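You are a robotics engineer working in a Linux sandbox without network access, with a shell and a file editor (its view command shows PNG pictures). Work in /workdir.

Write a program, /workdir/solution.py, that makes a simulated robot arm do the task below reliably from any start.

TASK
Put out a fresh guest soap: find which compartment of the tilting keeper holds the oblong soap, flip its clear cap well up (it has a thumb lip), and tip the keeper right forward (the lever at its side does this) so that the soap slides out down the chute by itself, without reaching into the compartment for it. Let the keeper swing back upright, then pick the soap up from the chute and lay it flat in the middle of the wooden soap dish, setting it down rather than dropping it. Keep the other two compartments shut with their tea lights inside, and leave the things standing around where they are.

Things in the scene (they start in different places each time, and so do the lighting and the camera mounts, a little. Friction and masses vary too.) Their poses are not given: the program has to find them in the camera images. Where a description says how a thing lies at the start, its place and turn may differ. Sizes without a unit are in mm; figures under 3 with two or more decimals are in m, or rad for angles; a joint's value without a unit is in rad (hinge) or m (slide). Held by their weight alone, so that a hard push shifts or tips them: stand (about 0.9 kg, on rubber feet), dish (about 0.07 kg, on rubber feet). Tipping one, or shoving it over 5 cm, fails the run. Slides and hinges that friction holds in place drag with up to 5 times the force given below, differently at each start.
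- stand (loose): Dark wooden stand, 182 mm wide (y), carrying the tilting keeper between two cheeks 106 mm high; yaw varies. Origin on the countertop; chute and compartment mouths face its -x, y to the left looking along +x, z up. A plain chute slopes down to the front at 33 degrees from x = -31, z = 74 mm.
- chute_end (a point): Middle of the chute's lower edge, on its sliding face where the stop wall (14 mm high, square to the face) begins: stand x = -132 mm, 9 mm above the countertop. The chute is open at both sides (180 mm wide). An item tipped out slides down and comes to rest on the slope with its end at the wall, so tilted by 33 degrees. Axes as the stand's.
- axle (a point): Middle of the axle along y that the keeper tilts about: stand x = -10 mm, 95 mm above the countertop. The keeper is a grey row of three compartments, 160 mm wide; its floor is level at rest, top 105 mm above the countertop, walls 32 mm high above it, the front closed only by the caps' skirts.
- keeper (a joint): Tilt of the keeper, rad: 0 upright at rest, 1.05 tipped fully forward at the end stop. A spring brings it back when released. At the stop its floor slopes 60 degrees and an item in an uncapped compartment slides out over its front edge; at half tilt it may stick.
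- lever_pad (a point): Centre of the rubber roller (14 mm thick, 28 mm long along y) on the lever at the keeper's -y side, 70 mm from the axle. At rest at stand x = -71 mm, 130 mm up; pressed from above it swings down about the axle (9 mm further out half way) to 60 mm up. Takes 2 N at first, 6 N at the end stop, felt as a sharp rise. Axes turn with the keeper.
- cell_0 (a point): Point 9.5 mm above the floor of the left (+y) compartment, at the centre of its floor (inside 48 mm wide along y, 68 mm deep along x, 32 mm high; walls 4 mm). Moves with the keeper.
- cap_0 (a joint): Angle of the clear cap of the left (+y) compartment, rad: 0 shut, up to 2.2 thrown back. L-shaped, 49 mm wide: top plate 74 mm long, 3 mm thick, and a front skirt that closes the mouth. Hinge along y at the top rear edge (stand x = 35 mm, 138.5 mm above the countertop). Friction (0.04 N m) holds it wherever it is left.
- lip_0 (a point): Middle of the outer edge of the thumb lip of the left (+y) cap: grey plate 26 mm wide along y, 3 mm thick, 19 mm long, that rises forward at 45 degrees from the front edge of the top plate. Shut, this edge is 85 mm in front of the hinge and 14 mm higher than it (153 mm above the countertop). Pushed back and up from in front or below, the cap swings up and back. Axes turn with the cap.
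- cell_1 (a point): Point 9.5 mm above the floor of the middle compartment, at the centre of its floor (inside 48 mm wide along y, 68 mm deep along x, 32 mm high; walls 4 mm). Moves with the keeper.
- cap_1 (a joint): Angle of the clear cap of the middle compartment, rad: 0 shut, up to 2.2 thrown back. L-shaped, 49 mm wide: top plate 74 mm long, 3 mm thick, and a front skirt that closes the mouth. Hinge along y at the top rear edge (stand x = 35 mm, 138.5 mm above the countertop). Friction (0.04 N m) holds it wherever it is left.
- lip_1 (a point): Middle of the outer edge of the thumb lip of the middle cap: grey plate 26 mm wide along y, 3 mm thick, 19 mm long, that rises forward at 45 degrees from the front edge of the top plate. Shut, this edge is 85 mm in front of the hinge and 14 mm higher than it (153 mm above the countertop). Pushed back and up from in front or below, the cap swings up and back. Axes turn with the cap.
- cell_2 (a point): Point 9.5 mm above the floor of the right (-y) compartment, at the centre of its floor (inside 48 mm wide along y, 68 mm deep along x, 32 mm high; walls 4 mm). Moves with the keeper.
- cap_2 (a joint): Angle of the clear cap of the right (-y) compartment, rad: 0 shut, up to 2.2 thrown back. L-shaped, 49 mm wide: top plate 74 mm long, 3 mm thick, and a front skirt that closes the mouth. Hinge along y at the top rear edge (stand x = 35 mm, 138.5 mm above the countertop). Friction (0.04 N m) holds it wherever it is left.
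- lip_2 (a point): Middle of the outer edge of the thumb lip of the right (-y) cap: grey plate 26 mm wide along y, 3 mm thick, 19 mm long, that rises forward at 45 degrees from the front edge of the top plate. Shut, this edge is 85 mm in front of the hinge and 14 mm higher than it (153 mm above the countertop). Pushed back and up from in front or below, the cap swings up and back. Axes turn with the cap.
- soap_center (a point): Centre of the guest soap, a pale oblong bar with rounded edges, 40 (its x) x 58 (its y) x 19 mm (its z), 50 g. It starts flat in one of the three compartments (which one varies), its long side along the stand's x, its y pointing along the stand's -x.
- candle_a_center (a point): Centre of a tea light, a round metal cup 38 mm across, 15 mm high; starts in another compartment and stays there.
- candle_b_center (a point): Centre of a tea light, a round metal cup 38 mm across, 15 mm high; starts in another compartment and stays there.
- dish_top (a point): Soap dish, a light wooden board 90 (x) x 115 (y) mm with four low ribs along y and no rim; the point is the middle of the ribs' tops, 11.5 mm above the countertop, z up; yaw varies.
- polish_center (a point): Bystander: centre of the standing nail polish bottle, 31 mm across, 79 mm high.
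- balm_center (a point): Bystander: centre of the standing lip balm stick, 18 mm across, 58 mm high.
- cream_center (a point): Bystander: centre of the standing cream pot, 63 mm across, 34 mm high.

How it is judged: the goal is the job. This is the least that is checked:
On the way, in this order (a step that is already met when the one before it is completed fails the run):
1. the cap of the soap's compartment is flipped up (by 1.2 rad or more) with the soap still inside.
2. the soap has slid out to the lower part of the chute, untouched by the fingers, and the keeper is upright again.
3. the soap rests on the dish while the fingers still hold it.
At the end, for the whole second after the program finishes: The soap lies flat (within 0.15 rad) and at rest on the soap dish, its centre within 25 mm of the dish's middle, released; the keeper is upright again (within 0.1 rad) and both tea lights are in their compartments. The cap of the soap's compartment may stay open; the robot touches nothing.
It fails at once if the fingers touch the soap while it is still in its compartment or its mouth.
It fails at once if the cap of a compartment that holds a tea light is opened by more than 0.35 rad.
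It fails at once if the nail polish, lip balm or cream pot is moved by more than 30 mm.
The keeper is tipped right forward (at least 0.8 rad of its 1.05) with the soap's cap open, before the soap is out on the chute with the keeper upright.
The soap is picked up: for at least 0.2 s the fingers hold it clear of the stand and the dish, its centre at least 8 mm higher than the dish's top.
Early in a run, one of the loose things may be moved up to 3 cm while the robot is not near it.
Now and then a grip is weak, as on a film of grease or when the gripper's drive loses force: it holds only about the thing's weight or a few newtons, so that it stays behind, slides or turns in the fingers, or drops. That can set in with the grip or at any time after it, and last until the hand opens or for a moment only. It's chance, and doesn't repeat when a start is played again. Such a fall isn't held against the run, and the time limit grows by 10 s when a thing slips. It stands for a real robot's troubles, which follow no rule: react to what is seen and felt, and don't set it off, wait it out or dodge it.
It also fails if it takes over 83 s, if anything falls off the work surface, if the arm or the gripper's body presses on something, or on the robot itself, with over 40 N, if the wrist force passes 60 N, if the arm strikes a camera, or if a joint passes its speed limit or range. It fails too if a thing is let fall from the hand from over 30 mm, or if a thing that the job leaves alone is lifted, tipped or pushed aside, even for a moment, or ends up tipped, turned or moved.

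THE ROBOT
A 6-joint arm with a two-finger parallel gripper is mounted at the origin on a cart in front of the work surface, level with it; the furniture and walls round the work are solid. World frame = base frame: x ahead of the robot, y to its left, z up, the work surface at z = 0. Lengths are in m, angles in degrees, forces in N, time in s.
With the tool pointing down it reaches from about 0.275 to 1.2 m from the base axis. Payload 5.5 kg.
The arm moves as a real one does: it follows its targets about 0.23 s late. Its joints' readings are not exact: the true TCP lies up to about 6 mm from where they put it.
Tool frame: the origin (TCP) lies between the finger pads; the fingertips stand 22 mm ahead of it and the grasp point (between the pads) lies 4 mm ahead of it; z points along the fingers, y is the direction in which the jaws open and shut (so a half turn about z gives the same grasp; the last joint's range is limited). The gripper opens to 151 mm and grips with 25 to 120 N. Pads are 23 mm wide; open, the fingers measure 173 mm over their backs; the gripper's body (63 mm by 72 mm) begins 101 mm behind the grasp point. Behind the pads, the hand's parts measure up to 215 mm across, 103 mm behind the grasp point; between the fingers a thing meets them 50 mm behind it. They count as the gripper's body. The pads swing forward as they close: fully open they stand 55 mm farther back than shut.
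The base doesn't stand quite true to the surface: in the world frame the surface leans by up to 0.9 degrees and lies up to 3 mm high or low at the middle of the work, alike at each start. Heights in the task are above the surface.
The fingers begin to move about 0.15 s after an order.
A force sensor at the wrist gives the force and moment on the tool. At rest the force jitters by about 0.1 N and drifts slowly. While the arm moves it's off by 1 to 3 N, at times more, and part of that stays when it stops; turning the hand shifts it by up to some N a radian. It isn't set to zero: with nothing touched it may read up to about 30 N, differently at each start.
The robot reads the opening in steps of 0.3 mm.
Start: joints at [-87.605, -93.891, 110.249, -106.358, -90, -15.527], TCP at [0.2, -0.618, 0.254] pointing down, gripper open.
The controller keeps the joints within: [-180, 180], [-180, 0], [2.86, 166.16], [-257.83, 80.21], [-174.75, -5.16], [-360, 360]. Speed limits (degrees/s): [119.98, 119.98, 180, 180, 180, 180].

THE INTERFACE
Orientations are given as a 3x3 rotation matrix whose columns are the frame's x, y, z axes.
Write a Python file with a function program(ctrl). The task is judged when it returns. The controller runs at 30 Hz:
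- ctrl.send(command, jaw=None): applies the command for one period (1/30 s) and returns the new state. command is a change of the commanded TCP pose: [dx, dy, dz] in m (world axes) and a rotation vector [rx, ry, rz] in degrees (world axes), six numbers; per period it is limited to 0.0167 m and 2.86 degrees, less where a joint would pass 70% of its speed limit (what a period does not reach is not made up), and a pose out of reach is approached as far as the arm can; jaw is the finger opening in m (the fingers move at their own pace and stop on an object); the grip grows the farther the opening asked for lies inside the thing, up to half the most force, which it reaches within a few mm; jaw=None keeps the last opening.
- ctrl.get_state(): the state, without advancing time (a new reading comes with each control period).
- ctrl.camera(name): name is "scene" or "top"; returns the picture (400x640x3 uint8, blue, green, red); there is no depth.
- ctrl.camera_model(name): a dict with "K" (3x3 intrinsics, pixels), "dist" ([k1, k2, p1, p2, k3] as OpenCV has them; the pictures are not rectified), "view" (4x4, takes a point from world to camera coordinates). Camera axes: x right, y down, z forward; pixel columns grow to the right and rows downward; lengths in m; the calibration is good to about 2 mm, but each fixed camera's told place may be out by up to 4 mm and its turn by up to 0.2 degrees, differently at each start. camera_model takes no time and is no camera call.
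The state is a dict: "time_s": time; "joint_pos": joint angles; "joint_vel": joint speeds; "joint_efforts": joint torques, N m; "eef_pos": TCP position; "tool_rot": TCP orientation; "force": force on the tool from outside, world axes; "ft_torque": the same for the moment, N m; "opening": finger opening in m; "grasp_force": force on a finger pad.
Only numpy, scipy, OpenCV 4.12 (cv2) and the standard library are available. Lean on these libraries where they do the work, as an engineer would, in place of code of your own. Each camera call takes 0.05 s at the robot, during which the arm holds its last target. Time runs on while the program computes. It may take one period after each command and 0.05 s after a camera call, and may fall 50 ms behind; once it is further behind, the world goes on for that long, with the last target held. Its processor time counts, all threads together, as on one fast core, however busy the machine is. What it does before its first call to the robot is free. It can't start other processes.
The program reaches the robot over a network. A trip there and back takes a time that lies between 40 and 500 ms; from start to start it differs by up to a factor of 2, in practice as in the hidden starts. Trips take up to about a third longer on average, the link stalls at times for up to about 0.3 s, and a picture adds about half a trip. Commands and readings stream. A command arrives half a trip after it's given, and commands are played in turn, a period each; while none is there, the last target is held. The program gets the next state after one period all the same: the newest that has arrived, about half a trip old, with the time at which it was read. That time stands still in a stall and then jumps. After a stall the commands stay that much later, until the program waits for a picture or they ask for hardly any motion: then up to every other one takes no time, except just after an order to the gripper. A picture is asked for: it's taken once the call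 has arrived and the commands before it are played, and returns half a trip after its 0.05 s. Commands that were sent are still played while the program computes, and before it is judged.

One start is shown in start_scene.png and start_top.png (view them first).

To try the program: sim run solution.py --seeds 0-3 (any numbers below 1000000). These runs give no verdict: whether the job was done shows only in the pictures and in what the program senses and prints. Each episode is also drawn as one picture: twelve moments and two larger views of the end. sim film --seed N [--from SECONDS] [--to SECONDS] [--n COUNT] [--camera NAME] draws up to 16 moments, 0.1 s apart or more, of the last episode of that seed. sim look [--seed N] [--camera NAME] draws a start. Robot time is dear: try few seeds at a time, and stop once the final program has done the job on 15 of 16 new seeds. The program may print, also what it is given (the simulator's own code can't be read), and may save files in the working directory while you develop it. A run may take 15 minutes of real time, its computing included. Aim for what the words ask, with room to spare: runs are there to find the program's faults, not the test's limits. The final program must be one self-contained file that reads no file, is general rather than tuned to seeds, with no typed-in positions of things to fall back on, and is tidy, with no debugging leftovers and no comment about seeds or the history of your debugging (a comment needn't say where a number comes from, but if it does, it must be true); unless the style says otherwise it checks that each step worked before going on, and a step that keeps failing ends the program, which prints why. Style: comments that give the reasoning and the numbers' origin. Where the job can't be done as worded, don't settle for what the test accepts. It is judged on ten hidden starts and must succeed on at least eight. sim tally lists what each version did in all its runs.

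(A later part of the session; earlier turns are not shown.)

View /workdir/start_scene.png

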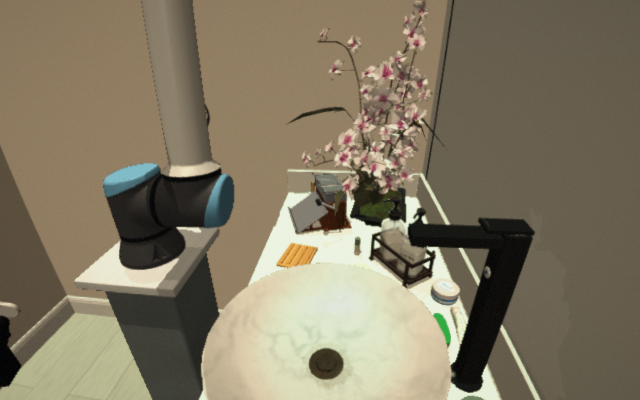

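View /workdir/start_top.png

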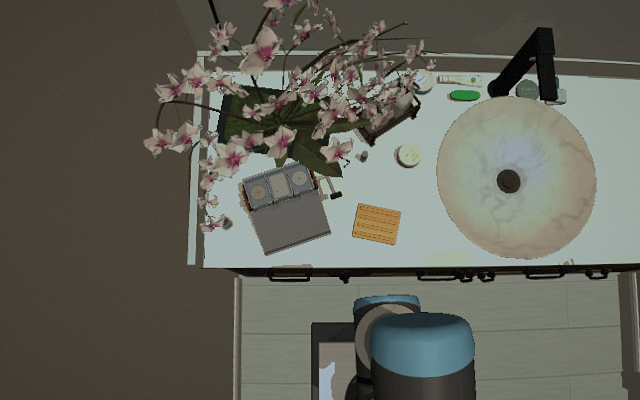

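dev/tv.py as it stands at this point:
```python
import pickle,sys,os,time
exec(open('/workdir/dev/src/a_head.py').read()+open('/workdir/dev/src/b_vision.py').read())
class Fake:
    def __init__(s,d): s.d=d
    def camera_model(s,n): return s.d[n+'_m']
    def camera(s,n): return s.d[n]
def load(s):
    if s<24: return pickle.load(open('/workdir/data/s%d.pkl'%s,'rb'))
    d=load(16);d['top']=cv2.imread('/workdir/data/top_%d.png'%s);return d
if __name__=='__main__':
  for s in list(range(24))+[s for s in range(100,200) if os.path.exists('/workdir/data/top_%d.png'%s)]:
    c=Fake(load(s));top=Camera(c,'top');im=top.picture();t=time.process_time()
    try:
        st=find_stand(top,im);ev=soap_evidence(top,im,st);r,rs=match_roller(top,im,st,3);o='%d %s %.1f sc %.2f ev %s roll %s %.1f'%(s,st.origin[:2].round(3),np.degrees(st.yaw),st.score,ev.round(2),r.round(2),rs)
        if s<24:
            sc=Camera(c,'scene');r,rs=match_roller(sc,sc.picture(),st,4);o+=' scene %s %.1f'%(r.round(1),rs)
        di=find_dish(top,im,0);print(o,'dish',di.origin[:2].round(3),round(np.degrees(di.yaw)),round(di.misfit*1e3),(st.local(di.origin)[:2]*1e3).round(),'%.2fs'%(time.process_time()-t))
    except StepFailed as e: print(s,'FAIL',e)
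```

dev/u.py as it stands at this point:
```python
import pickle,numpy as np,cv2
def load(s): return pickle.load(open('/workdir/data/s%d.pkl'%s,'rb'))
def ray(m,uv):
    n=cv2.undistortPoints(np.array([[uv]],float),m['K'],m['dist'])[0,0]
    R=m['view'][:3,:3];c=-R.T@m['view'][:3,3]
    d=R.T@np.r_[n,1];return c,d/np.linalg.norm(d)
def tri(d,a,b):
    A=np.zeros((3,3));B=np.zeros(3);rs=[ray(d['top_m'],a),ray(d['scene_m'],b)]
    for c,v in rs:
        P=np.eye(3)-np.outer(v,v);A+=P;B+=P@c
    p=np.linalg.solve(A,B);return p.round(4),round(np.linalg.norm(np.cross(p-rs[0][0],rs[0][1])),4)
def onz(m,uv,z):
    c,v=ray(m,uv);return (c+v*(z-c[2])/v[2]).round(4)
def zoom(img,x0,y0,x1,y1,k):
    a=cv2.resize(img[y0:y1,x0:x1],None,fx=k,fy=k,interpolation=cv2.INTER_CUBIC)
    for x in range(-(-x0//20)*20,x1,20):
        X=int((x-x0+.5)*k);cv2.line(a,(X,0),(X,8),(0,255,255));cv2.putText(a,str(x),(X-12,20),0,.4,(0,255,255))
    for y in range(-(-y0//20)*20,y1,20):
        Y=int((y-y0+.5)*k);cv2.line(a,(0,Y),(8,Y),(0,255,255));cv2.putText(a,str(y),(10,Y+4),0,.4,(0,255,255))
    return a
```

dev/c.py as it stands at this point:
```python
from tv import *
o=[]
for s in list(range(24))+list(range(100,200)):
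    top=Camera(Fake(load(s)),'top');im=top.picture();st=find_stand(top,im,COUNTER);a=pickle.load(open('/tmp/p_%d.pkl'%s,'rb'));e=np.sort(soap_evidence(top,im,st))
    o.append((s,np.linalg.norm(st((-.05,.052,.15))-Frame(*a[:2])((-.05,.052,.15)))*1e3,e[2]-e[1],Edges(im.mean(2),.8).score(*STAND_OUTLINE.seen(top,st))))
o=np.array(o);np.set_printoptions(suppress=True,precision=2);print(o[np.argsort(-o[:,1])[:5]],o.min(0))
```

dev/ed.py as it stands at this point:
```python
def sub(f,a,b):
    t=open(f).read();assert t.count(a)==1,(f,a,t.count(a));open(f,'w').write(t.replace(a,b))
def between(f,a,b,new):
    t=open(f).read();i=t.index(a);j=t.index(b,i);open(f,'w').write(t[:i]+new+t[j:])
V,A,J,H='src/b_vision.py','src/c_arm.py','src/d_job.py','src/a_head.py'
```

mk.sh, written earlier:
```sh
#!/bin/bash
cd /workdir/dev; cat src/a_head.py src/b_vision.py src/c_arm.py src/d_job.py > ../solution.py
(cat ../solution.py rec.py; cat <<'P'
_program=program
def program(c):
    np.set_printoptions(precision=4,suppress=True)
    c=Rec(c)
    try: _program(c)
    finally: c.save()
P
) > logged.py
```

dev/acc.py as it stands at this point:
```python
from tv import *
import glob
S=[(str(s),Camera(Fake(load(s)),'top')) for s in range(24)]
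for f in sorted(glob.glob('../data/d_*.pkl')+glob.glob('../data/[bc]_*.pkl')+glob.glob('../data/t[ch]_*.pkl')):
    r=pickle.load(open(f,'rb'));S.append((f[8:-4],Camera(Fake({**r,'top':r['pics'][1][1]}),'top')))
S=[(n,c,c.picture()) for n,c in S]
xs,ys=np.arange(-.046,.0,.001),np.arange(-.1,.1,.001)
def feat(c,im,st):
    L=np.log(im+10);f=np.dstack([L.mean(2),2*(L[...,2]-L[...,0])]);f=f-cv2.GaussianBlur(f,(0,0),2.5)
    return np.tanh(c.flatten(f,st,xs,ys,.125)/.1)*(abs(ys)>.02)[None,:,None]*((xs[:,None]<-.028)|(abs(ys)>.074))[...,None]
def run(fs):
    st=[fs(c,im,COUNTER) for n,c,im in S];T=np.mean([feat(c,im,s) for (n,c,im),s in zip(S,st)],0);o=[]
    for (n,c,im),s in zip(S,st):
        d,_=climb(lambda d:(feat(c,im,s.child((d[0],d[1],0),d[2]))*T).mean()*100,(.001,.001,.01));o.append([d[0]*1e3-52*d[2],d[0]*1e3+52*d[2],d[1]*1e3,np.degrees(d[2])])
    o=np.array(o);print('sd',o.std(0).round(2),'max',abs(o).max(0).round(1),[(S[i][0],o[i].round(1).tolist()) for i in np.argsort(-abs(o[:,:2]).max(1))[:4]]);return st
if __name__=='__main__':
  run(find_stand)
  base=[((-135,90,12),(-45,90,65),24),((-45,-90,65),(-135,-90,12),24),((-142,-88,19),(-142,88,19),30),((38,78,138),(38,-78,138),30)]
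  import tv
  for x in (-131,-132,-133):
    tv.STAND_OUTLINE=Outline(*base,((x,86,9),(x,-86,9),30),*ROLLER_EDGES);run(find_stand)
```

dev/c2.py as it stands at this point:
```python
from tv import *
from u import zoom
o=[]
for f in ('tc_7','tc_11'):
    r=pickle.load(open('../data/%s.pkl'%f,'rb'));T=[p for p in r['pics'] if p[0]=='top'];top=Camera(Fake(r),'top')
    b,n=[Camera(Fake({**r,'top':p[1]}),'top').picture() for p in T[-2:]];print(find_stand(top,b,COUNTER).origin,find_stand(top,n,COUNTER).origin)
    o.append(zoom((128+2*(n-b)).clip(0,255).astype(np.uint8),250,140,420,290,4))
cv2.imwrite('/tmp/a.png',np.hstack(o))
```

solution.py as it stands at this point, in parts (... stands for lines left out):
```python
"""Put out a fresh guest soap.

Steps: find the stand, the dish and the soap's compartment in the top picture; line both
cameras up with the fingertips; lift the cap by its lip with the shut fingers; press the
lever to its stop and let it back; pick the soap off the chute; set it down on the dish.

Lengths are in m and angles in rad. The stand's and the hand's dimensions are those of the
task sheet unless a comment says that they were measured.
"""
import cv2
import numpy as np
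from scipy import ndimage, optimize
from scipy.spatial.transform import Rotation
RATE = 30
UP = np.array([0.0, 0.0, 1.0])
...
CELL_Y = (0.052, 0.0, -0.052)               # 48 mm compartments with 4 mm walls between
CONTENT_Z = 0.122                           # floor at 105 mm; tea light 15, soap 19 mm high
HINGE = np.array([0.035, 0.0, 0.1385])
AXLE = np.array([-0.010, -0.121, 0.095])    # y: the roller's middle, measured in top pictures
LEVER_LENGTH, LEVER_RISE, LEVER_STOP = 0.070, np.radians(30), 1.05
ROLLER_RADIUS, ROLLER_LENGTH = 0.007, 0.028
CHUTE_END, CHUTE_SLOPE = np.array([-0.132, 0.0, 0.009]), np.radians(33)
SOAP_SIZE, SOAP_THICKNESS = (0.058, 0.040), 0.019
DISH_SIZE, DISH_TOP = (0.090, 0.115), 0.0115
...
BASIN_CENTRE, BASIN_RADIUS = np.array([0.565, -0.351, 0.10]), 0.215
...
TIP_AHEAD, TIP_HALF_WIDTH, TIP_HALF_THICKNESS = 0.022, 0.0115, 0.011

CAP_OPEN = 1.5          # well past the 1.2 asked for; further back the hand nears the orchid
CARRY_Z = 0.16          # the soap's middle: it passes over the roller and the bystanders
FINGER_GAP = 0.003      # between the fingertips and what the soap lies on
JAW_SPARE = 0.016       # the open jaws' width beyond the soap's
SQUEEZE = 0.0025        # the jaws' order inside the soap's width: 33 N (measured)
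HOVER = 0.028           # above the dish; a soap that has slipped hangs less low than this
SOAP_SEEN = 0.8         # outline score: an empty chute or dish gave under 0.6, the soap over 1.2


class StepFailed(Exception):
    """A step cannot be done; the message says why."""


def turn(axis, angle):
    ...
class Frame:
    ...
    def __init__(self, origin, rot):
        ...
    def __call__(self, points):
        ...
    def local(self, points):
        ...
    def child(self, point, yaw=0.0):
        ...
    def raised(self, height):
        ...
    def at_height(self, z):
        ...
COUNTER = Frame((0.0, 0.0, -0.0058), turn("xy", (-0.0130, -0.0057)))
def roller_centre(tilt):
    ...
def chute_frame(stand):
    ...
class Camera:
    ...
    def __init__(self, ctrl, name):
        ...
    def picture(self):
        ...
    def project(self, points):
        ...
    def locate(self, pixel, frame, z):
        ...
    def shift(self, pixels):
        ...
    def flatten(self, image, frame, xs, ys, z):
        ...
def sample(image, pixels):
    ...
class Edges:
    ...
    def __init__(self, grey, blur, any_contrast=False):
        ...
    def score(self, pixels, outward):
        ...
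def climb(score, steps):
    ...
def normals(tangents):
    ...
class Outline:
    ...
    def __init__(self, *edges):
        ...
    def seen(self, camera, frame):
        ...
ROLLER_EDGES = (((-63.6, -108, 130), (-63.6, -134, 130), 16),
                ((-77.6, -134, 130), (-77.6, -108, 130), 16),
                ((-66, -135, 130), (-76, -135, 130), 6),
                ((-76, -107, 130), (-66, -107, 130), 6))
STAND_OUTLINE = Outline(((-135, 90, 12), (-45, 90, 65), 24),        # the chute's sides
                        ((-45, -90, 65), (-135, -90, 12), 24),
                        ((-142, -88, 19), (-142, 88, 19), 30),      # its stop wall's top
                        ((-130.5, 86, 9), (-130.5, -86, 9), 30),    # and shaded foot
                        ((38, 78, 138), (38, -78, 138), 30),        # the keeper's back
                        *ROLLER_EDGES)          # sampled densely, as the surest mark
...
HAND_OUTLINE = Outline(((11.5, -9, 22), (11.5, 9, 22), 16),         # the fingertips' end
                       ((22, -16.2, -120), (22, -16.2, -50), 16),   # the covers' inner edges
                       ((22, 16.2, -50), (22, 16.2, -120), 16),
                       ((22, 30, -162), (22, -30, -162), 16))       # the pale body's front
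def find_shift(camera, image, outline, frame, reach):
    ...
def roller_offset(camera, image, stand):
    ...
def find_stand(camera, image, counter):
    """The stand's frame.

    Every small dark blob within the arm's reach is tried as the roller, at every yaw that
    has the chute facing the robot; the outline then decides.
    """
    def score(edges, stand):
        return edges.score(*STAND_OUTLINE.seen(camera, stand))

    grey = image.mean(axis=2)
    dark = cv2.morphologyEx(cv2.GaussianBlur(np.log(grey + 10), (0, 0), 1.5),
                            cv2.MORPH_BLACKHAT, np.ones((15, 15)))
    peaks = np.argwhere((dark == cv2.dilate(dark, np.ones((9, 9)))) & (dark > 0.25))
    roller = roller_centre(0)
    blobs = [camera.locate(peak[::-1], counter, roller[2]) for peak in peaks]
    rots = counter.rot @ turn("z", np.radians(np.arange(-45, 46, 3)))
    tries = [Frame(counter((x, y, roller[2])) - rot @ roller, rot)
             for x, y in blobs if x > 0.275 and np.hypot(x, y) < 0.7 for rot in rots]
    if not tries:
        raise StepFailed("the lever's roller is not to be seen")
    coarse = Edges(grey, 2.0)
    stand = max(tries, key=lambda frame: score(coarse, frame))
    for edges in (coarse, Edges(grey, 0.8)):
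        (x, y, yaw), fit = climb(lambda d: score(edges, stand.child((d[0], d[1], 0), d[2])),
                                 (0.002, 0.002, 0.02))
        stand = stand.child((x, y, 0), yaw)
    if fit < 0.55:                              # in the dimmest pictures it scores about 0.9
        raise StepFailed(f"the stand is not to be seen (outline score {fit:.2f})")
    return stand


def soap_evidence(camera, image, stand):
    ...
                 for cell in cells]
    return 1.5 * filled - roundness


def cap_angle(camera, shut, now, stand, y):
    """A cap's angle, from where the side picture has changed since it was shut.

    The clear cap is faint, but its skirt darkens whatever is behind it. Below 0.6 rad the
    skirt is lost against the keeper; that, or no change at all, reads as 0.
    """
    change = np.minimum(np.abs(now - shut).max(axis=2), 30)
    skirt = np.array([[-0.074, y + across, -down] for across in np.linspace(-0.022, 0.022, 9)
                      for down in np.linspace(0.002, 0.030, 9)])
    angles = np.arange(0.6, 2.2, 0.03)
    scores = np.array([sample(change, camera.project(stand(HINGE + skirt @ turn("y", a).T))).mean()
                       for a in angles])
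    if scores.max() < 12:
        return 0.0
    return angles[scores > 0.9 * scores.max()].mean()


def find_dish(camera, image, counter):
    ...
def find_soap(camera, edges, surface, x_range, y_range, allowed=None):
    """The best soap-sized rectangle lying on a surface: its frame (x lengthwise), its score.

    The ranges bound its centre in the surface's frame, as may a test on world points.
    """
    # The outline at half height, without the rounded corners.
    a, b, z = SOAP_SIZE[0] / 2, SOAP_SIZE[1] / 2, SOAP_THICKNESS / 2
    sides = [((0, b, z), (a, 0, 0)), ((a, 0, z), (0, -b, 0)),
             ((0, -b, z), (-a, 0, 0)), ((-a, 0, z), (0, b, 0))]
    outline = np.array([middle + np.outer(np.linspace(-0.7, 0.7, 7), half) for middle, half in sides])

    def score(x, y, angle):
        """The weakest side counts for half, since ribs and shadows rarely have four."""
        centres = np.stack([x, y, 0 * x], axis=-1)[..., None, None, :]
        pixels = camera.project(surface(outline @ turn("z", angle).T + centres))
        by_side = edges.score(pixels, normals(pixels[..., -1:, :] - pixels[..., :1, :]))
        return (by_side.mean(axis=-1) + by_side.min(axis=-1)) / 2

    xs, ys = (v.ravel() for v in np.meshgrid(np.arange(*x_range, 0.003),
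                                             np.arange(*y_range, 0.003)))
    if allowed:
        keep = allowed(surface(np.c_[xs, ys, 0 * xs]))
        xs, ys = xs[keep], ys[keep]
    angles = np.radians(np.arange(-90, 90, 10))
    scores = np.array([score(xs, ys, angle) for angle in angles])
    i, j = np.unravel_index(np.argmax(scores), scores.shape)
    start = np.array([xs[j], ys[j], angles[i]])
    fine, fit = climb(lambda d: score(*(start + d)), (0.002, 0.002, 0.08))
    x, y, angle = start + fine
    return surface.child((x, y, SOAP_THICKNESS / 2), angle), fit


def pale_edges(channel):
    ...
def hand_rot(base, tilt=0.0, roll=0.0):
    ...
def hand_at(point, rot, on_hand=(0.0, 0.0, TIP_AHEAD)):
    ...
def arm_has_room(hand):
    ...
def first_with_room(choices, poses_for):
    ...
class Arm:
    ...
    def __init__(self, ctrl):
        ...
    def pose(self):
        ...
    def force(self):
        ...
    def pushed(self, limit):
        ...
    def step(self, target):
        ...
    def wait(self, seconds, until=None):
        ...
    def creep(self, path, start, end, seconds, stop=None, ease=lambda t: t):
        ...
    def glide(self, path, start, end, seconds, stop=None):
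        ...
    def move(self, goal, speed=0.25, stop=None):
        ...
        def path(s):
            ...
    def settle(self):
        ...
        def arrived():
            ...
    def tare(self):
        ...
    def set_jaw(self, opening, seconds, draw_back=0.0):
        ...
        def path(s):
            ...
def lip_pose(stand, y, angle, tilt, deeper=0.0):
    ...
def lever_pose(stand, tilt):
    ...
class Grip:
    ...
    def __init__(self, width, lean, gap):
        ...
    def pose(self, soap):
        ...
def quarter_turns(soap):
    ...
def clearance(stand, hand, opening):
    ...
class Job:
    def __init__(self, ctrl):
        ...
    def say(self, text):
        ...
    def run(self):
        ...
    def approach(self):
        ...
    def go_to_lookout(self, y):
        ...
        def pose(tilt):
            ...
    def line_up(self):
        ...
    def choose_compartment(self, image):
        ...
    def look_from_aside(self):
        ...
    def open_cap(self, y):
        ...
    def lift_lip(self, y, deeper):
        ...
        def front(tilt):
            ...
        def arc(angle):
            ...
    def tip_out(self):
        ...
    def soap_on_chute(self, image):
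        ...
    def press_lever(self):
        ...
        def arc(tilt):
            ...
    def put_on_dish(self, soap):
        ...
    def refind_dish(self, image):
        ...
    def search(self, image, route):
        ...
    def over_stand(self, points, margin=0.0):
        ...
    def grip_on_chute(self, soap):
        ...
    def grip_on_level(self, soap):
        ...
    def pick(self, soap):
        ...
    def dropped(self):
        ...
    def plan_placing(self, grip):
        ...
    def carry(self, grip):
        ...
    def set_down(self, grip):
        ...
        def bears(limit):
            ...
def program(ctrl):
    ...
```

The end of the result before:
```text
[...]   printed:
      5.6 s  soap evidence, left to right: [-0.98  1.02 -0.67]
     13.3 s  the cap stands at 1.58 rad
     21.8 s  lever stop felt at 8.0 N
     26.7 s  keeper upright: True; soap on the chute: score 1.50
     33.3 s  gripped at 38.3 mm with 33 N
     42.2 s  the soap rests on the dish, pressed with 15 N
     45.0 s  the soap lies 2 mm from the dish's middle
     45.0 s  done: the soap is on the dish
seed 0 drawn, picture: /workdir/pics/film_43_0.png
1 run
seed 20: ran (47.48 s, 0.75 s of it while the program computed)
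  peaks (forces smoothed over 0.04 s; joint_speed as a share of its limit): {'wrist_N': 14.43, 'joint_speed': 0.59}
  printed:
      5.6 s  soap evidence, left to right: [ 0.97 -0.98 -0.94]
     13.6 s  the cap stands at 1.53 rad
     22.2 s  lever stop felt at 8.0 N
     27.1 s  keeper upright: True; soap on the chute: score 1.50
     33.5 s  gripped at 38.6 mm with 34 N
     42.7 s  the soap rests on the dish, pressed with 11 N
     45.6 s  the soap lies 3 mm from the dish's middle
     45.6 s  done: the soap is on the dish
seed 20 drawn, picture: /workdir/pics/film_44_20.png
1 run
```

```bash
cd /workdir/dev; cat > c.py <<'E'
from tv import *
from u import zoom
import glob
Z=[]
for f in sorted(glob.glob('../data/[bcde]_*.pkl')+glob.glob('../data/t[ch]_*.pkl')):
    r=pickle.load(open(f,'rb'));S=[p for p in r['pics'] if p[0]=='scene'];T=[p for p in r['pics'] if p[0]=='top']
    top=Camera(Fake({**r,'top':T[1][1]}),'top');im=top.picture();top.shift(find_shift(top,im,HAND_OUTLINE,Frame(T[1][2]['eef_pos'],T[1][2]['tool_rot']),6)[0]);st=find_stand(top,im,COUNTER)
    E=Edges(im.mean(2),.8);fit=E.score(*STAND_OUTLINE.seen(top,st));wrong=max(E.score(*STAND_OUTLINE.seen(top,st.child((x,y,0),a))) for x in np.arange(-.06,.061,.004) for y in np.arange(-.06,.061,.01) for a in (-.2,0,.2) if np.hypot(x,y)>.02)
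    ims=[Camera(Fake({**r,'scene':p[1]}),'scene').picture() for p in S];sc=Camera(Fake(r),'scene');y=CELL_Y[np.argmax(soap_evidence(top,im,st))]
    ch=np.minimum(np.abs(ims[1]-ims[0]).max(2),30);sk=np.array([[-0.074,y+a,-d] for a in np.linspace(-.022,.022,9) for d in np.linspace(.002,.03,9)])
    s=[sample(ch,sc.project(st(HINGE+sk@turn('y',a).T))).mean() for a in np.arange(.6,2.2,.15)]
    print(f[8:-4],'stand %.2f wrong %.2f'%(fit,wrong),y,np.round(s).astype(int));Z.append(zoom(S[1][1],295,135,375,205,4))
while len(Z)%5:Z.append(Z[0]*0)
cv2.imwrite('/tmp/a.png',np.vstack([np.hstack(Z[i:i+5]) for i in range(0,len(Z),5)]))
E
python3 c.py; sed -n '/^# -* hand poses/,$p' ../solution.py; awk 'length>100{print FILENAME": "FNR": "length}' ../solution.py
```

View /tmp/a.png

```text
b_22 stand 1.30 wrong 0.66 0.052 [10  3  2  3 10 22 29 25 17  8  3]
b_23 stand 0.94 wrong 0.56 0.052 [ 7  2  2  3  9 18 27 24 14  5  2]
c_17 stand 1.06 wrong 0.60 0.0 [10  3  2  4 11 21 29 25 15  6  2]
d_30 stand 1.09 wrong 0.54 0.052 [ 9  3  2  2  8 18 29 28 21 11  5]
d_31 stand 1.03 wrong 0.63 0.052 [ 8  2  3  8 14 22 21 15  6  2  2]
d_32 stand 1.37 wrong 0.61 0.0 [ 9  3  2  4 12 22 30 24 14  7  2]
d_33 stand 1.31 wrong 0.61 -0.052 [10  3  2  3  9 19 29 26 18  9  2]
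e_0 stand 1.10 wrong 0.57 0.0 [12  5  2  2  6 13 24 23 14  5  2]
e_20 stand 0.86 wrong 0.46 0.052 [ 7  2  2  3 10 19 29 25 16  7  2]
tc_11 stand 1.33 wrong 0.68 0.0 [ 8  2  2  4 12 23 29 24 15  7  2]
tc_12 stand 1.34 wrong 0.58 0.0 [ 7  2  2  2 11 21 29 26 18  9  3]
tc_7 stand 1.27 wrong 0.58 -0.052 [ 8  2  2  4 11 20 29 26 17  8  3]
th_8 stand 1.30 wrong 0.61 0.0 [ 7  2  2  2  8 19 30 27 21 12  5]
# ---------------------------------------------------------------------------- hand poses

def lip_pose(stand, y, angle, tilt, deeper=0.0):
    """The shut fingertips' leading edge under the lip of a cap at this angle.

    The lip overhangs the skirt from 74 to 85 mm in front of the hinge, and the edge rides
    midway. The hand starts at tilt, to reach under the lip, and straightens as the cap
    rises, so that the fingertips' other edge stays off the skirt.
    """
    edge = HINGE + turn("y", angle) @ (-0.0795 + deeper, y, 0.005)
    rot = hand_rot(stand.rot, np.interp(angle, (0, CAP_OPEN), (tilt, np.radians(12))))
    return hand_at(stand(edge), rot, (TIP_HALF_WIDTH, 0, TIP_AHEAD))


def lever_pose(stand, tilt):
    """The shut fingertips' end face on the roller with the keeper at this tilt.

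    The hand's thin side faces the keeper, so that the open cap swings past. The face rolls
    on the rubber without sliding, touching at its middle half way down, and leans by up to
    12 degrees so that its rear edge stays off the lever's rod.
    """
    lean = np.radians(12) * max(tilt, 0) / LEVER_STOP
    rolled = ROLLER_RADIUS * (LEVER_STOP / 2 - tilt + lean)
    face = roller_centre(tilt) + turn("y", -lean) @ (rolled - 0.001, 0, ROLLER_RADIUS)
    return hand_at(stand(face), hand_rot(stand.rot, lean, np.pi / 2))


class Grip:
    """How the hand holds the soap: jaws along its frame's y, leaning towards its +x."""

    def __init__(self, width, lean, gap):
        self.width, self.lean = width, lean
        # The pads swing on 80 mm links (from 55 mm back at 151 mm open).
        self.tip = TIP_AHEAD - 0.080 + np.sqrt(0.080 ** 2 - (width / 2) ** 2)
        # The fingertips' lowest edge stays gap above the soap's underside.
        self.height = gap + TIP_HALF_WIDTH * abs(np.sin(lean)) - SOAP_THICKNESS / 2

    def pose(self, soap):
        return hand_at(soap((0, 0, self.height)), hand_rot(soap.rot, -self.lean), (0, 0, self.tip))


def quarter_turns(soap):
    """The soap's frame turned four ways about its z, each with the soap's size along its y."""
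    return [(soap.child((0, 0, 0), k * np.pi / 2), SOAP_SIZE[1 - k % 2]) for k in range(4)]


def clearance(stand, hand, opening):
    """The hand's least gap to the lever and the basin as it comes straight down to this pose.

    The hand is taken as a box: its links stand 36 mm outside each pad and are 44 mm thick
    (measured), and the body behind them is about 20 mm thicker.
    """
    half, roller = np.array([0, ROLLER_LENGTH / 2, 0]), roller_centre(0)
    lever = stand(np.vstack([np.linspace(AXLE, roller, 8),
                             np.linspace(roller - half, roller + half, 5)]))
    rim = BASIN_CENTRE + turn("z", np.linspace(0, 2 * np.pi, 180)) @ (BASIN_RADIUS, 0, 0)
    points = np.vstack([hand.raised(z).local(np.vstack([lever, rim]))
                        for z in np.arange(0, 0.13, 0.01)])
    thickness = np.where(points[:, 2] < -0.097, 0.032, 0.022)
    outside = np.c_[np.abs(points[:, 0]) - thickness, np.abs(points[:, 1]) - opening / 2 - 0.036,
                    points[:, 2] - TIP_AHEAD]
    return np.linalg.norm(np.maximum(outside, 0), axis=1).min() - ROLLER_RADIUS


# ---------------------------------------------------------------------------- the job

class Job:
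    def __init__(self, ctrl):
        self.top, self.side = Camera(ctrl, "top"), Camera(ctrl, "scene")
        self.arm = Arm(ctrl)
        self.counter = COUNTER
        self.stand = self.dish = self.bare_counter = None

    def say(self, text):
        print(f"{self.arm.state['time_s']:5.1f} s  {text}")

    def run(self):
        self.approach()
        self.open_cap(self.choose_compartment(self.line_up()))
        self.put_on_dish(self.tip_out())

    # ---- looking

    def approach(self):
        """Swings round to the stand, above the basin, with the fingers shut."""
        self.stand = find_stand(self.top, self.top.picture(), self.counter)
        self.arm.jaw = 0.0
        self.arm.move(Frame((0.43, -0.15, 0.28), hand_rot(np.eye(3))), 0.32)

    def go_to_lookout(self, y):
        """Holds the fingertips high over the chute, where both cameras see them and the keeper."""
        def pose(tilt):
            return self.stand.child((-0.10, y, 0.22)).origin, hand_rot(self.stand.rot, tilt)

        tilt = first_with_room(np.radians([26, 22, 18]), lambda t: [Frame(*pose(t))])
        self.arm.move(Frame(*pose(tilt)), 0.25)
        self.arm.settle()

    def line_up(self):
        """Corrects the top camera by the fingertips; returns a picture from the lookout.

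        Camera and arm disagree by several mm, and the lip leaves only 5 mm either way. A
        shadow could mislead one picture, so two from different places have to agree.
        """
        shifts = []
        for y in (-0.01, 0.02, 0.05, 0.035, 0.005):
            self.go_to_lookout(y)
            image = self.top.picture()
            # The camera's 4 mm and 0.2 degrees come to 4 pixels; the arm's error adds to it.
            shift, fit = find_shift(self.top, image, HAND_OUTLINE, self.arm.pose, 6)
            if fit < 0.9:                       # a true match scores 1.3 or more
                continue
            for other in shifts:
                if np.linalg.norm(shift - other) < 1.2:         # pixels, of about 2.2 mm
                    self.top.shift((shift + other) / 2)
                    return image
            shifts.append(shift)
        raise StepFailed("the fingertips cannot be made out in the top picture")

    def choose_compartment(self, image):
        """The y of the soap's compartment. The things are found afresh: they may have moved."""
        for _ in range(3):
            self.stand = find_stand(self.top, image, self.counter)
            self.dish = find_dish(self.top, image, self.counter)
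            evidence = soap_evidence(self.top, image, self.stand)
            self.say(f"soap evidence, left to right: {np.round(evidence, 2)}")
            second, best = np.argsort(evidence)[-2:]
            if evidence[best] - evidence[second] > 0.5:         # a wrong cap cannot be undone
                return CELL_Y[best]
            image = self.top.picture()
        raise StepFailed("cannot tell which compartment holds the soap")

    def look_from_aside(self):
        """Takes the hand out of the top camera's view of the stand and the dish; a picture."""
        x, y, _ = self.dish.origin
        self.arm.move(Frame((max(x, 0.43), y - 0.15, 0.25), hand_rot(np.eye(3))), 0.3)
        self.arm.settle()
        return self.top.picture()

    # ---- the cap

    def open_cap(self, y):
        arm = self.arm
        lookout = arm.target
        arm.tare()
        shut = self.side.picture()
        for deeper in (0.0, 0.0025, 0.004):     # a miss means that the fingers fell short
            self.lift_lip(y, deeper)
            arm.move(lookout, 0.15)
            arm.tare()
            angle = cap_angle(self.side, shut, self.side.picture(), self.stand, y)
            self.say(f"the cap stands at {angle:.2f} rad")
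            if angle > 1.28:                    # 1.2 asked for, and the reading is rough
                return
            self.stand = find_stand(self.top, self.top.picture(), self.counter)
        raise StepFailed("the cap does not go up")

    def lift_lip(self, y, deeper):
        """Slides in under the lip, follows it round the hinge and draws the fingers away.

        Should the cap be part open already, the same arc picks it up where it is.
        """
        arm, stand = self.arm, self.stand
        below = np.radians(-9)                  # 9 mm under the first touch

        def front(tilt):
            pose = lip_pose(stand, y, below, tilt)
            return Frame(pose.origin - 0.018 * stand.rot[:, 0], pose.rot)

        tilt = first_with_room(np.radians([28, 25, 22, 19]), lambda t: [front(t)])

        def arc(angle):
            return lip_pose(stand, y, angle, tilt, deeper)

        arm.move(front(tilt), 0.12)
        arm.move(arc(below), 0.025)
        # The cap takes 2.5 N at most; much more is the stand being pushed.
        if arm.glide(arc, below, CAP_OPEN, 2.8, arm.pushed(8)) is None:
            arm.wait(0.3)
        else:
            self.say("the cap resists; backing off")
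        # Back along the fingers and a little outwards, so as not to drag the lip.
        arm.move(Frame(arm.target((-0.004, 0, -0.032)), arm.target.rot), 0.07)

    # ---- the lever

    def tip_out(self):
        """Tips the keeper until the soap is on the chute; returns the soap's frame."""
        for _ in range(3):
            self.press_lever()
            image = self.look_from_aside()
            # At 0.1 rad the roller shows 4 mm further out than at rest.
            upright = roller_offset(self.top, image, self.stand) > -0.004
            self.stand = find_stand(self.top, image, self.counter)
            self.dish = find_dish(self.top, image, self.counter)
            soap, fit = self.soap_on_chute(image)
            self.say(f"keeper upright: {upright}; soap on the chute: score {fit:.2f}")
            if upright and fit > SOAP_SEEN:
                self.bare_counter = image
                return soap
        raise StepFailed("the soap does not come down the chute, or the keeper stays tipped")

    def soap_on_chute(self, image):
        """Against the grey chute the soap stands out best in red."""
        return find_soap(self.top, pale_edges(image[..., 2]), chute_frame(self.stand),
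                         (0.018, 0.060), (-0.085, 0.085))

    def press_lever(self):
        """Feels for the roller, takes it down to its stop, and lets it back up gently."""
        arm = self.arm

        def arc(tilt):
            return lever_pose(self.stand, tilt)

        arm.move(arc(0).raised(0.055), 0.25)
        arm.move(arc(-0.09), 0.1)               # 6 mm above the roller
        arm.tare()
        # The spring's 2 N is the one soft touch in the job, so it sets the height for the rest.
        tilt = arm.creep(arc, -0.09, 0.25, 2.2, lambda: arm.force[2] > 1.0)
        if tilt is None:
            self.say("the lever was not felt")
            tilt = 0.25
        else:
            error = arm.pose.origin[2] - arc(0).origin[2] + 0.0003      # the reading's delay
            self.counter, self.stand = self.counter.raised(error), self.stand.raised(error)
            arm.glide(arc, tilt + error / 0.06, LEVER_STOP - 0.025, 1.7)
            arm.wait(0.6)
            # The stop stiffens by about 15 N a mm (measured) and the arm answers half a
            # second late, so the last 2 mm are crept.
            spring = arm.force[2]
            tilt = arm.creep(arc, LEVER_STOP - 0.025, LEVER_STOP + 0.05, 3.0,
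                             lambda: arm.force[2] > spring + 2.0)
            self.say(f"lever stop {'not felt' if tilt is None else 'felt'} at {arm.force[2]:.1f} N")
            tilt = (tilt or LEVER_STOP + 0.05) - 0.012      # what the lag has overshot
            arm.step(arc(tilt))
            arm.wait(0.5)                       # time for the soap to slide
        arm.glide(arc, tilt, -0.05, 1.5)
        arm.move(arc(0).raised(0.06), 0.15)

    # ---- the soap

    def put_on_dish(self, soap):
        """Moves the soap to the dish, picking it up again from wherever a slip leaves it."""
        for _ in range(4):
            grip = self.pick(soap)
            placed = grip is not None and self.carry(grip) and self.set_down(grip)
            if not placed:
                self.say("the soap was not set down; looking for it")
            route = np.array([soap.origin, self.arm.pose.origin])
            self.arm.move(self.arm.target.at_height(CARRY_Z + 0.02), 0.18)
            image = self.look_from_aside()
            self.dish = self.refind_dish(image)
            soap, on_dish = self.search(image, route)
            off_centre = np.hypot(*self.dish.local(soap.origin)[:2])
            self.say(f"the soap lies {1000 * off_centre:.0f} mm from the dish's middle")
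            if placed and on_dish and off_centre < 0.012:       # half of the 25 mm allowed
                return
        raise StepFailed("four tries did not get the soap to the dish's middle")

    def refind_dish(self, image):
        """The dish's frame; the last one known if a fallen soap spoils its outline."""
        try:
            return find_dish(self.top, image, self.counter)
        except StepFailed:
            return self.dish

    def search(self, image, route):
        """The soap's frame and whether it is on the dish.

        Else it is on the chute, or on the countertop near the route it was carried along.
        """
        soap, fit = find_soap(self.top, pale_edges(image[..., 0]), self.dish,   # orange lacks blue
                              (-0.045, 0.046), (-0.057, 0.058))
        if fit > SOAP_SEEN:
            return soap, True
        self.stand = find_stand(self.top, image, self.counter)
        soap, fit = self.soap_on_chute(image)
        if fit > SOAP_SEEN:
            return soap, False
        # Pale on white is faint, so look for what has changed since the countertop was bare:
        # in tint first, which shadows disturb least, then in brightness.
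        blue, _, red = cv2.split(image - self.bare_counter)
        x_range, y_range, _ = np.c_[route.min(axis=0) - 0.1, route.max(axis=0) + 0.1]
        for change in (red - blue, blue):
            soap, fit = find_soap(self.top, Edges(change, 1.0, any_contrast=True), self.counter,
                                  x_range, y_range, lambda points: ~self.over_stand(points, 0.015))
            if fit > 0.4:                       # with no soap there it scores about 0.2
                return soap, False
        raise StepFailed("the soap is not to be seen")

    def over_stand(self, points, margin=0.0):
        x, y, _ = self.stand.local(points).T
        return (x > -0.142 - margin) & (np.abs(y) < 0.091 + margin)

    def grip_on_chute(self, soap):
        """A grip, and the soap's frame turned to suit it.

        The jaws go across the chute, clear of its stop wall. Square to the slope the arm
        would fold too far, so the hand leans uphill, as little as the arm has room for.
        """
        frame, width = max(quarter_turns(soap), key=lambda option: option[0].rot[2, 0])
        grips = [Grip(width, lean, FINGER_GAP) for lean in np.radians(np.arange(11, 34, 2))]
        grip = first_with_room(grips, lambda g: [g.pose(frame), g.pose(frame.at_height(CARRY_Z))])
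        return grip, frame

    def grip_on_level(self, soap):
        """As grip_on_chute, for a soap that has fallen on the dish or the countertop.

        Best is a grip low on the soap, then across its width, then with the hand upright.
        """
        options = []
        for frame, width in quarter_turns(soap):
            # Where the open fingers come down, 3 mm larger all round.
            feet = frame([[x, side * (width / 2 + out), 0] for x in (-0.0145, 0, 0.0145)
                          for side in (-1, 1) for out in (0, 0.011, 0.022)])
            if frame.rot[0, 0] < -0.1 or self.over_stand(feet).any():
                continue
            over_dish = np.all(2 * np.abs(self.dish.local(feet)[:, :2]) < DISH_SIZE, axis=1).any()
            rise = SOAP_THICKNESS / 2 - self.dish.local(frame.origin)[2] if over_dish else 0.0
            for lean in np.radians([0, -10, 10, -20, 20]):
                grip = Grip(width, lean, FINGER_GAP + rise)
                pose = grip.pose(frame)
                if clearance(self.stand, pose, width + JAW_SPARE) > 0.004 and arm_has_room(pose):
                    options.append((round(rise, 3), width, abs(lean), grip, frame))
        if not options:
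            raise StepFailed("the soap lies where the fingers cannot get at it")
        return min(options, key=lambda option: option[:3])[3:]

    def pick(self, soap):
        """Grips the soap and lifts it; returns the grip, or None if it is not in the hand."""
        arm = self.arm
        sloping = soap.rot[2, 2] < np.cos(CHUTE_SLOPE / 2)
        grip, soap = self.grip_on_chute(soap) if sloping else self.grip_on_level(soap)
        pose = grip.pose(soap)
        arm.jaw = grip.width + JAW_SPARE
        arm.move(grip.pose(soap.at_height(CARRY_Z + 0.02)), 0.3)
        arm.move(Frame(pose((0, 0, -0.022)), pose.rot), 0.15)
        arm.tare()
        if not arm.move(pose, 0.022, arm.pushed(4)) or arm.wait(0.4, arm.pushed(4)):
            self.say("the fingers met something on the way down")
            arm.step(Frame(arm.pose((0, 0, -0.003)), pose.rot))
            return None
        # The pads swing forward as they squeeze; drawing back keeps the soap from being
        # driven into what it lies on.
        arm.set_jaw(grip.width + 0.001, 0.4)
        arm.set_jaw(grip.width - SQUEEZE, 0.4, draw_back=0.001)
        arm.wait(0.5)
        self.say(f"gripped at {1000 * arm.state['opening']:.1f} mm "
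                 f"with {arm.state['grasp_force']:.0f} N")
        if arm.state["grasp_force"] < 15:       # half of what it should be
            arm.set_jaw(grip.width + JAW_SPARE, 0.4)
            arm.wait(0.3)
            return None
        # Square to the slope first, which frees the soap from the stop wall.
        arm.move(Frame(pose.origin + 0.014 * soap.rot[:, 2], pose.rot), 0.035)
        lifted = arm.move(grip.pose(soap.at_height(CARRY_Z)), 0.15, self.dropped)
        return grip if lifted else None

    def dropped(self):
        """Whether the jaws have closed to their order and feel nothing between them."""
        state = self.arm.state
        return state["opening"] < self.arm.jaw + 0.0007 and state["grasp_force"] < 1.0

    def plan_placing(self, grip):
        """The hand's pose with the soap flat on the dish's middle.

        Lengthwise across the ribs is steadiest. Where the dish is close to the lever or
        the basin, the hand turns by as little as gives it 12 mm to spare.
        """
        poses = [grip.pose(self.dish.child((0, 0, SOAP_THICKNESS / 2), yaw))
                 for yaw in np.radians([0, -20, 20, -40, 40, -60, 60, -80, 80, -100, 100])]
        poses = [pose for pose in poses if arm_has_room(pose) and arm_has_room(pose.raised(0.14))]
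        if not poses:
            raise StepFailed("the arm has no room over the dish")
        gaps = [clearance(self.stand, pose, grip.width + JAW_SPARE) for pose in poses]
        return poses[np.argmax(np.minimum(gaps, 0.012))]

    def carry(self, grip):
        """Takes the soap to just above the dish; returns whether it is still held."""
        arm = self.arm
        final = self.plan_placing(grip)
        route = [(final.raised(CARRY_Z - self.dish.origin[2] - SOAP_THICKNESS / 2), 0.2),
                 (final.raised(HOVER), 0.13)]
        x, y, _ = self.stand.local(arm.target.origin)
        if y > -0.1 and self.stand.local(final.origin)[0] > x:
            # Round the front of the keeper, not through its lips and the open cap.
            route.insert(0, (grip.pose(self.stand.child((x, -0.11, 0)).at_height(CARRY_Z)), 0.2))
        return all(arm.move(pose, speed, self.dropped) for pose, speed in route)

    def set_down(self, grip):
        """Lowers the soap from HOVER and lets go; returns whether the dish bore it first."""
        arm = self.arm
        height = arm.target.raised(-HOVER).raised

        def bears(limit):
            return lambda: arm.force[2] > limit or self.dropped()

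        # After a slip the soap may hang low or askew. Eased to 12 N, the grip lets the dish
        # push it back up and flat; it changes by about 10.5 N a mm of the order (measured).
        arm.settle()
        arm.set_jaw(arm.jaw + np.clip((arm.state["grasp_force"] - 12) / 10500, 0, 0.002), 0.1)
        arm.tare()
        if arm.glide(height, HOVER, 0.0025, 1.5, bears(30)) is not None or arm.wait(0.4, bears(30)):
            arm.step(arm.pose)                  # takes back what the lag has overshot
            felt = True
        else:
            # The contact stiffens by over 20 N a mm (measured), hence the slow finish.
            felt = arm.creep(height, 0.0025, -0.005, 5.0, bears(1.5)) is not None
        rests = felt and not arm.wait(0.6, self.dropped)
        if rests:
            self.say(f"the soap rests on the dish, pressed with {arm.force[2]:.0f} N")
        arm.set_jaw(grip.width + JAW_SPARE, 0.4)
        arm.wait(0.3)
        return rests


def program(ctrl):
    job = Job(ctrl)
    try:
        job.run()
    except StepFailed as reason:
        job.say(f"stopped: {reason}")
    else:
        job.say("done: the soap is on the dish")
../solution.py: 326: 102
```

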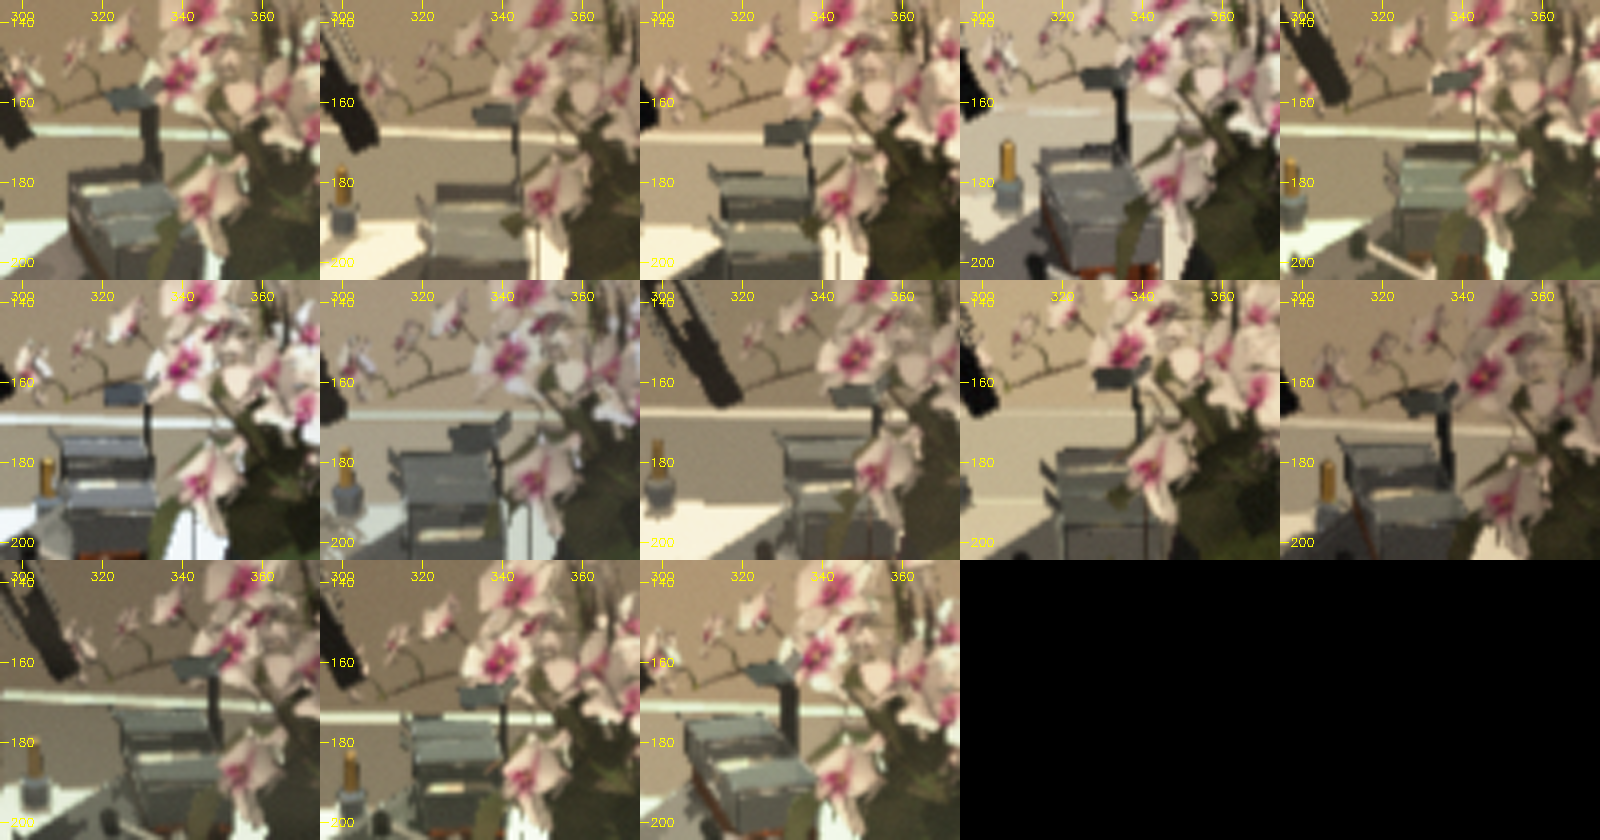

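```bash
cd /workdir/dev; python3 - <<'E'
from ed import *
sub(V,"fit < 0.55:                              # in the dimmest pictures it scores about 0.9","fit < 0.65:                              # in the dimmest pictures it scores 0.8")
sub(V,"Below 0.6 rad","Below 0.7 rad");sub(V,"np.arange(0.6, 2.2, 0.03)","np.arange(0.7, 2.2, 0.03)")
sub(V,"    if scores.max() < 12:\n","    if scores.max() < 12:                       # grey levels: noise gives 2, the skirt over 20\n")
sub(V,"    outline = np.array([middle + np.outer(np.linspace(-0.7, 0.7, 7), half) for middle, half in sides])","    run = np.linspace(-0.7, 0.7, 7)\n    outline = np.array([middle + np.outer(run, half) for middle, half in sides])")
sub(J,"# 6 mm above the roller","# 5 mm above the roller")
sub(J,"arm.force[2] > 1.0)","arm.force[2] > 1.3)")
sub(J," + 0.0003      # the reading's delay","")
sub(J,"            arm.glide(arc, tilt + error / 0.06, LEVER_STOP - 0.025, 1.7)\n","            tilt += error / (LEVER_LENGTH * np.cos(LEVER_RISE))     # same height on the new arc\n            arm.glide(arc, tilt, LEVER_STOP - 0.025, 1.7)\n")
sub(J,"about 15 N a mm","about 10 N a mm")
sub(J,"and the body behind them is about 20 mm thicker.","and the body behind them is 63 mm thick.")
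sub(J,"bears(1.5)","bears(3)")
sub(J,"(rolled - 0.001, 0, ROLLER_RADIUS)","(rolled - 0.001, 0, ROLLER_RADIUS)")
sub(J,'''    12 degrees so that its rear edge stays off the lever's rod.''','''    12 degrees and keeps 1 mm forward so that its rear edge stays off the lever's rod.''')
sub(J,'''        def pose(tilt):
            return self.stand.child((-0.10, y, 0.22)).origin, hand_rot(self.stand.rot, tilt)

        tilt = first_with_room(np.radians([26, 22, 18]), lambda t: [Frame(*pose(t))])
        self.arm.move(Frame(*pose(tilt)), 0.25)
''','''        poses = [Frame(self.stand((-0.10, y, 0.22)), hand_rot(self.stand.rot, tilt))
                 for tilt in np.radians([26, 22, 18])]
        self.arm.move(first_with_room(poses, lambda pose: [pose]), 0.25)
''')
sub(J,"where both cameras see them and the keeper","tilted to leave the keeper in view")
sub(J,"    def open_cap(self, y):\n",'    def open_cap(self, y):\n        """Flips the cap up, checked by side pictures taken with the hand in the same place."""\n')
sub(H,'''line both
cameras up with the fingertips; lift the cap by its lip with the shut fingers; press the
lever to its stop and let it back; pick the soap off the chute; set it down on the dish.''','''line the
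top camera up with the hand; lift the cap by its lip with the shut fingers; press the lever
to its stop and let it back; pick the soap off the chute; set it down on the dish. Each step
is checked by sight or touch and tried again if it has not worked.''')
sub(H,"the soap over 1.2","the soap 1.2 and up")
E
./mk.sh; cd ..; awk 'length>100{print FILENAME": "FNR": "length}' solution.py; python3 -m pyflakes solution.py 2>/dev/null; sim run solution.py --seeds 1000-1003
```

```text
seed 1000: ran (55.28 s, 1.14 s of it while the program computed)
  peaks (forces smoothed over 0.04 s; joint_speed as a share of its limit): {'wrist_N': 15.58, 'joint_speed': 0.54}
  printed:
      5.3 s  soap evidence, left to right: [-0.93 -0.97  0.94]
     13.2 s  the cap stands at 1.51 rad
     21.2 s  lever stop felt at 7.9 N
     25.9 s  keeper upright: True; soap on the chute: score 1.39
     31.9 s  gripped at 38.3 mm with 34 N
     32.9 s  the soap was not set down; looking for it
     35.2 s  the soap lies 201 mm from the dish's middle
     41.3 s  gripped at 38.3 mm with 34 N
     50.9 s  the soap rests on the dish, pressed with 15 N
     53.7 s  the soap lies 2 mm from the dish's middle
     53.7 s  done: the soap is on the dish
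seed 1001: ran (45.64 s, 0.72 s of it while the program computed)
  peaks (forces smoothed over 0.04 s; joint_speed as a share of its limit): {'wrist_N': 19.16, 'joint_speed': 0.57}
  printed:
      5.5 s  soap evidence, left to right: [-0.94 -0.98  0.99]
     13.4 s  the cap stands at 1.48 rad
     22.0 s  lever stop felt at 8.2 N
     26.5 s  keeper upright: True; soap on the chute: score 1.25
     32.4 s  gripped at 38.6 mm with 34 N
     41.0 s  the soap rests on the dish, pressed with 18 N
     44.0 s  the soap lies 1 mm from the dish's middle
     44.0 s  done: the soap is on the dish
seed 1002: ran (47.06 s, 0.78 s of it while the program computed)
  peaks (forces smoothed over 0.04 s; joint_speed as a share of its limit): {'wrist_N': 19.04, 'joint_speed': 0.61}
  printed:
      5.4 s  soap evidence, left to right: [-0.96  0.76 -0.91]
     13.1 s  the cap stands at 1.53 rad
     21.7 s  lever stop felt at 7.7 N
     26.3 s  keeper upright: True; soap on the chute: score 1.21
     32.7 s  gripped at 38.3 mm with 33 N
     42.1 s  the soap rests on the dish, pressed with 17 N
     45.3 s  the soap lies 3 mm from the dish's middle
     45.3 s  done: the soap is on the dish
seed 1003: ran (43.73 s, 0.65 s of it while the program computed)
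  peaks (forces smoothed over 0.04 s; joint_speed as a share of its limit): {'wrist_N': 11.75, 'joint_speed': 0.59}
  printed:
      5.1 s  soap evidence, left to right: [-0.87  0.87 -0.96]
     12.6 s  the cap stands at 1.59 rad
     20.7 s  lever stop felt at 7.8 N
     25.2 s  keeper upright: True; soap on the chute: score 1.47
     31.5 s  gripped at 38.6 mm with 36 N
     38.6 s  the soap rests on the dish, pressed with 4 N
     42.0 s  the soap lies 6 mm from the dish's middle
     42.0 s  done: the soap is on the dish
seed 1000 drawn, picture: /workdir/pics/film_48_1000.png
seed 1001 drawn, picture: /workdir/pics/film_48_1001.png
seed 1002 drawn, picture: /workdir/pics/film_48_1002.png
seed 1003 drawn, picture: /workdir/pics/film_48_1003.png
4 run
```

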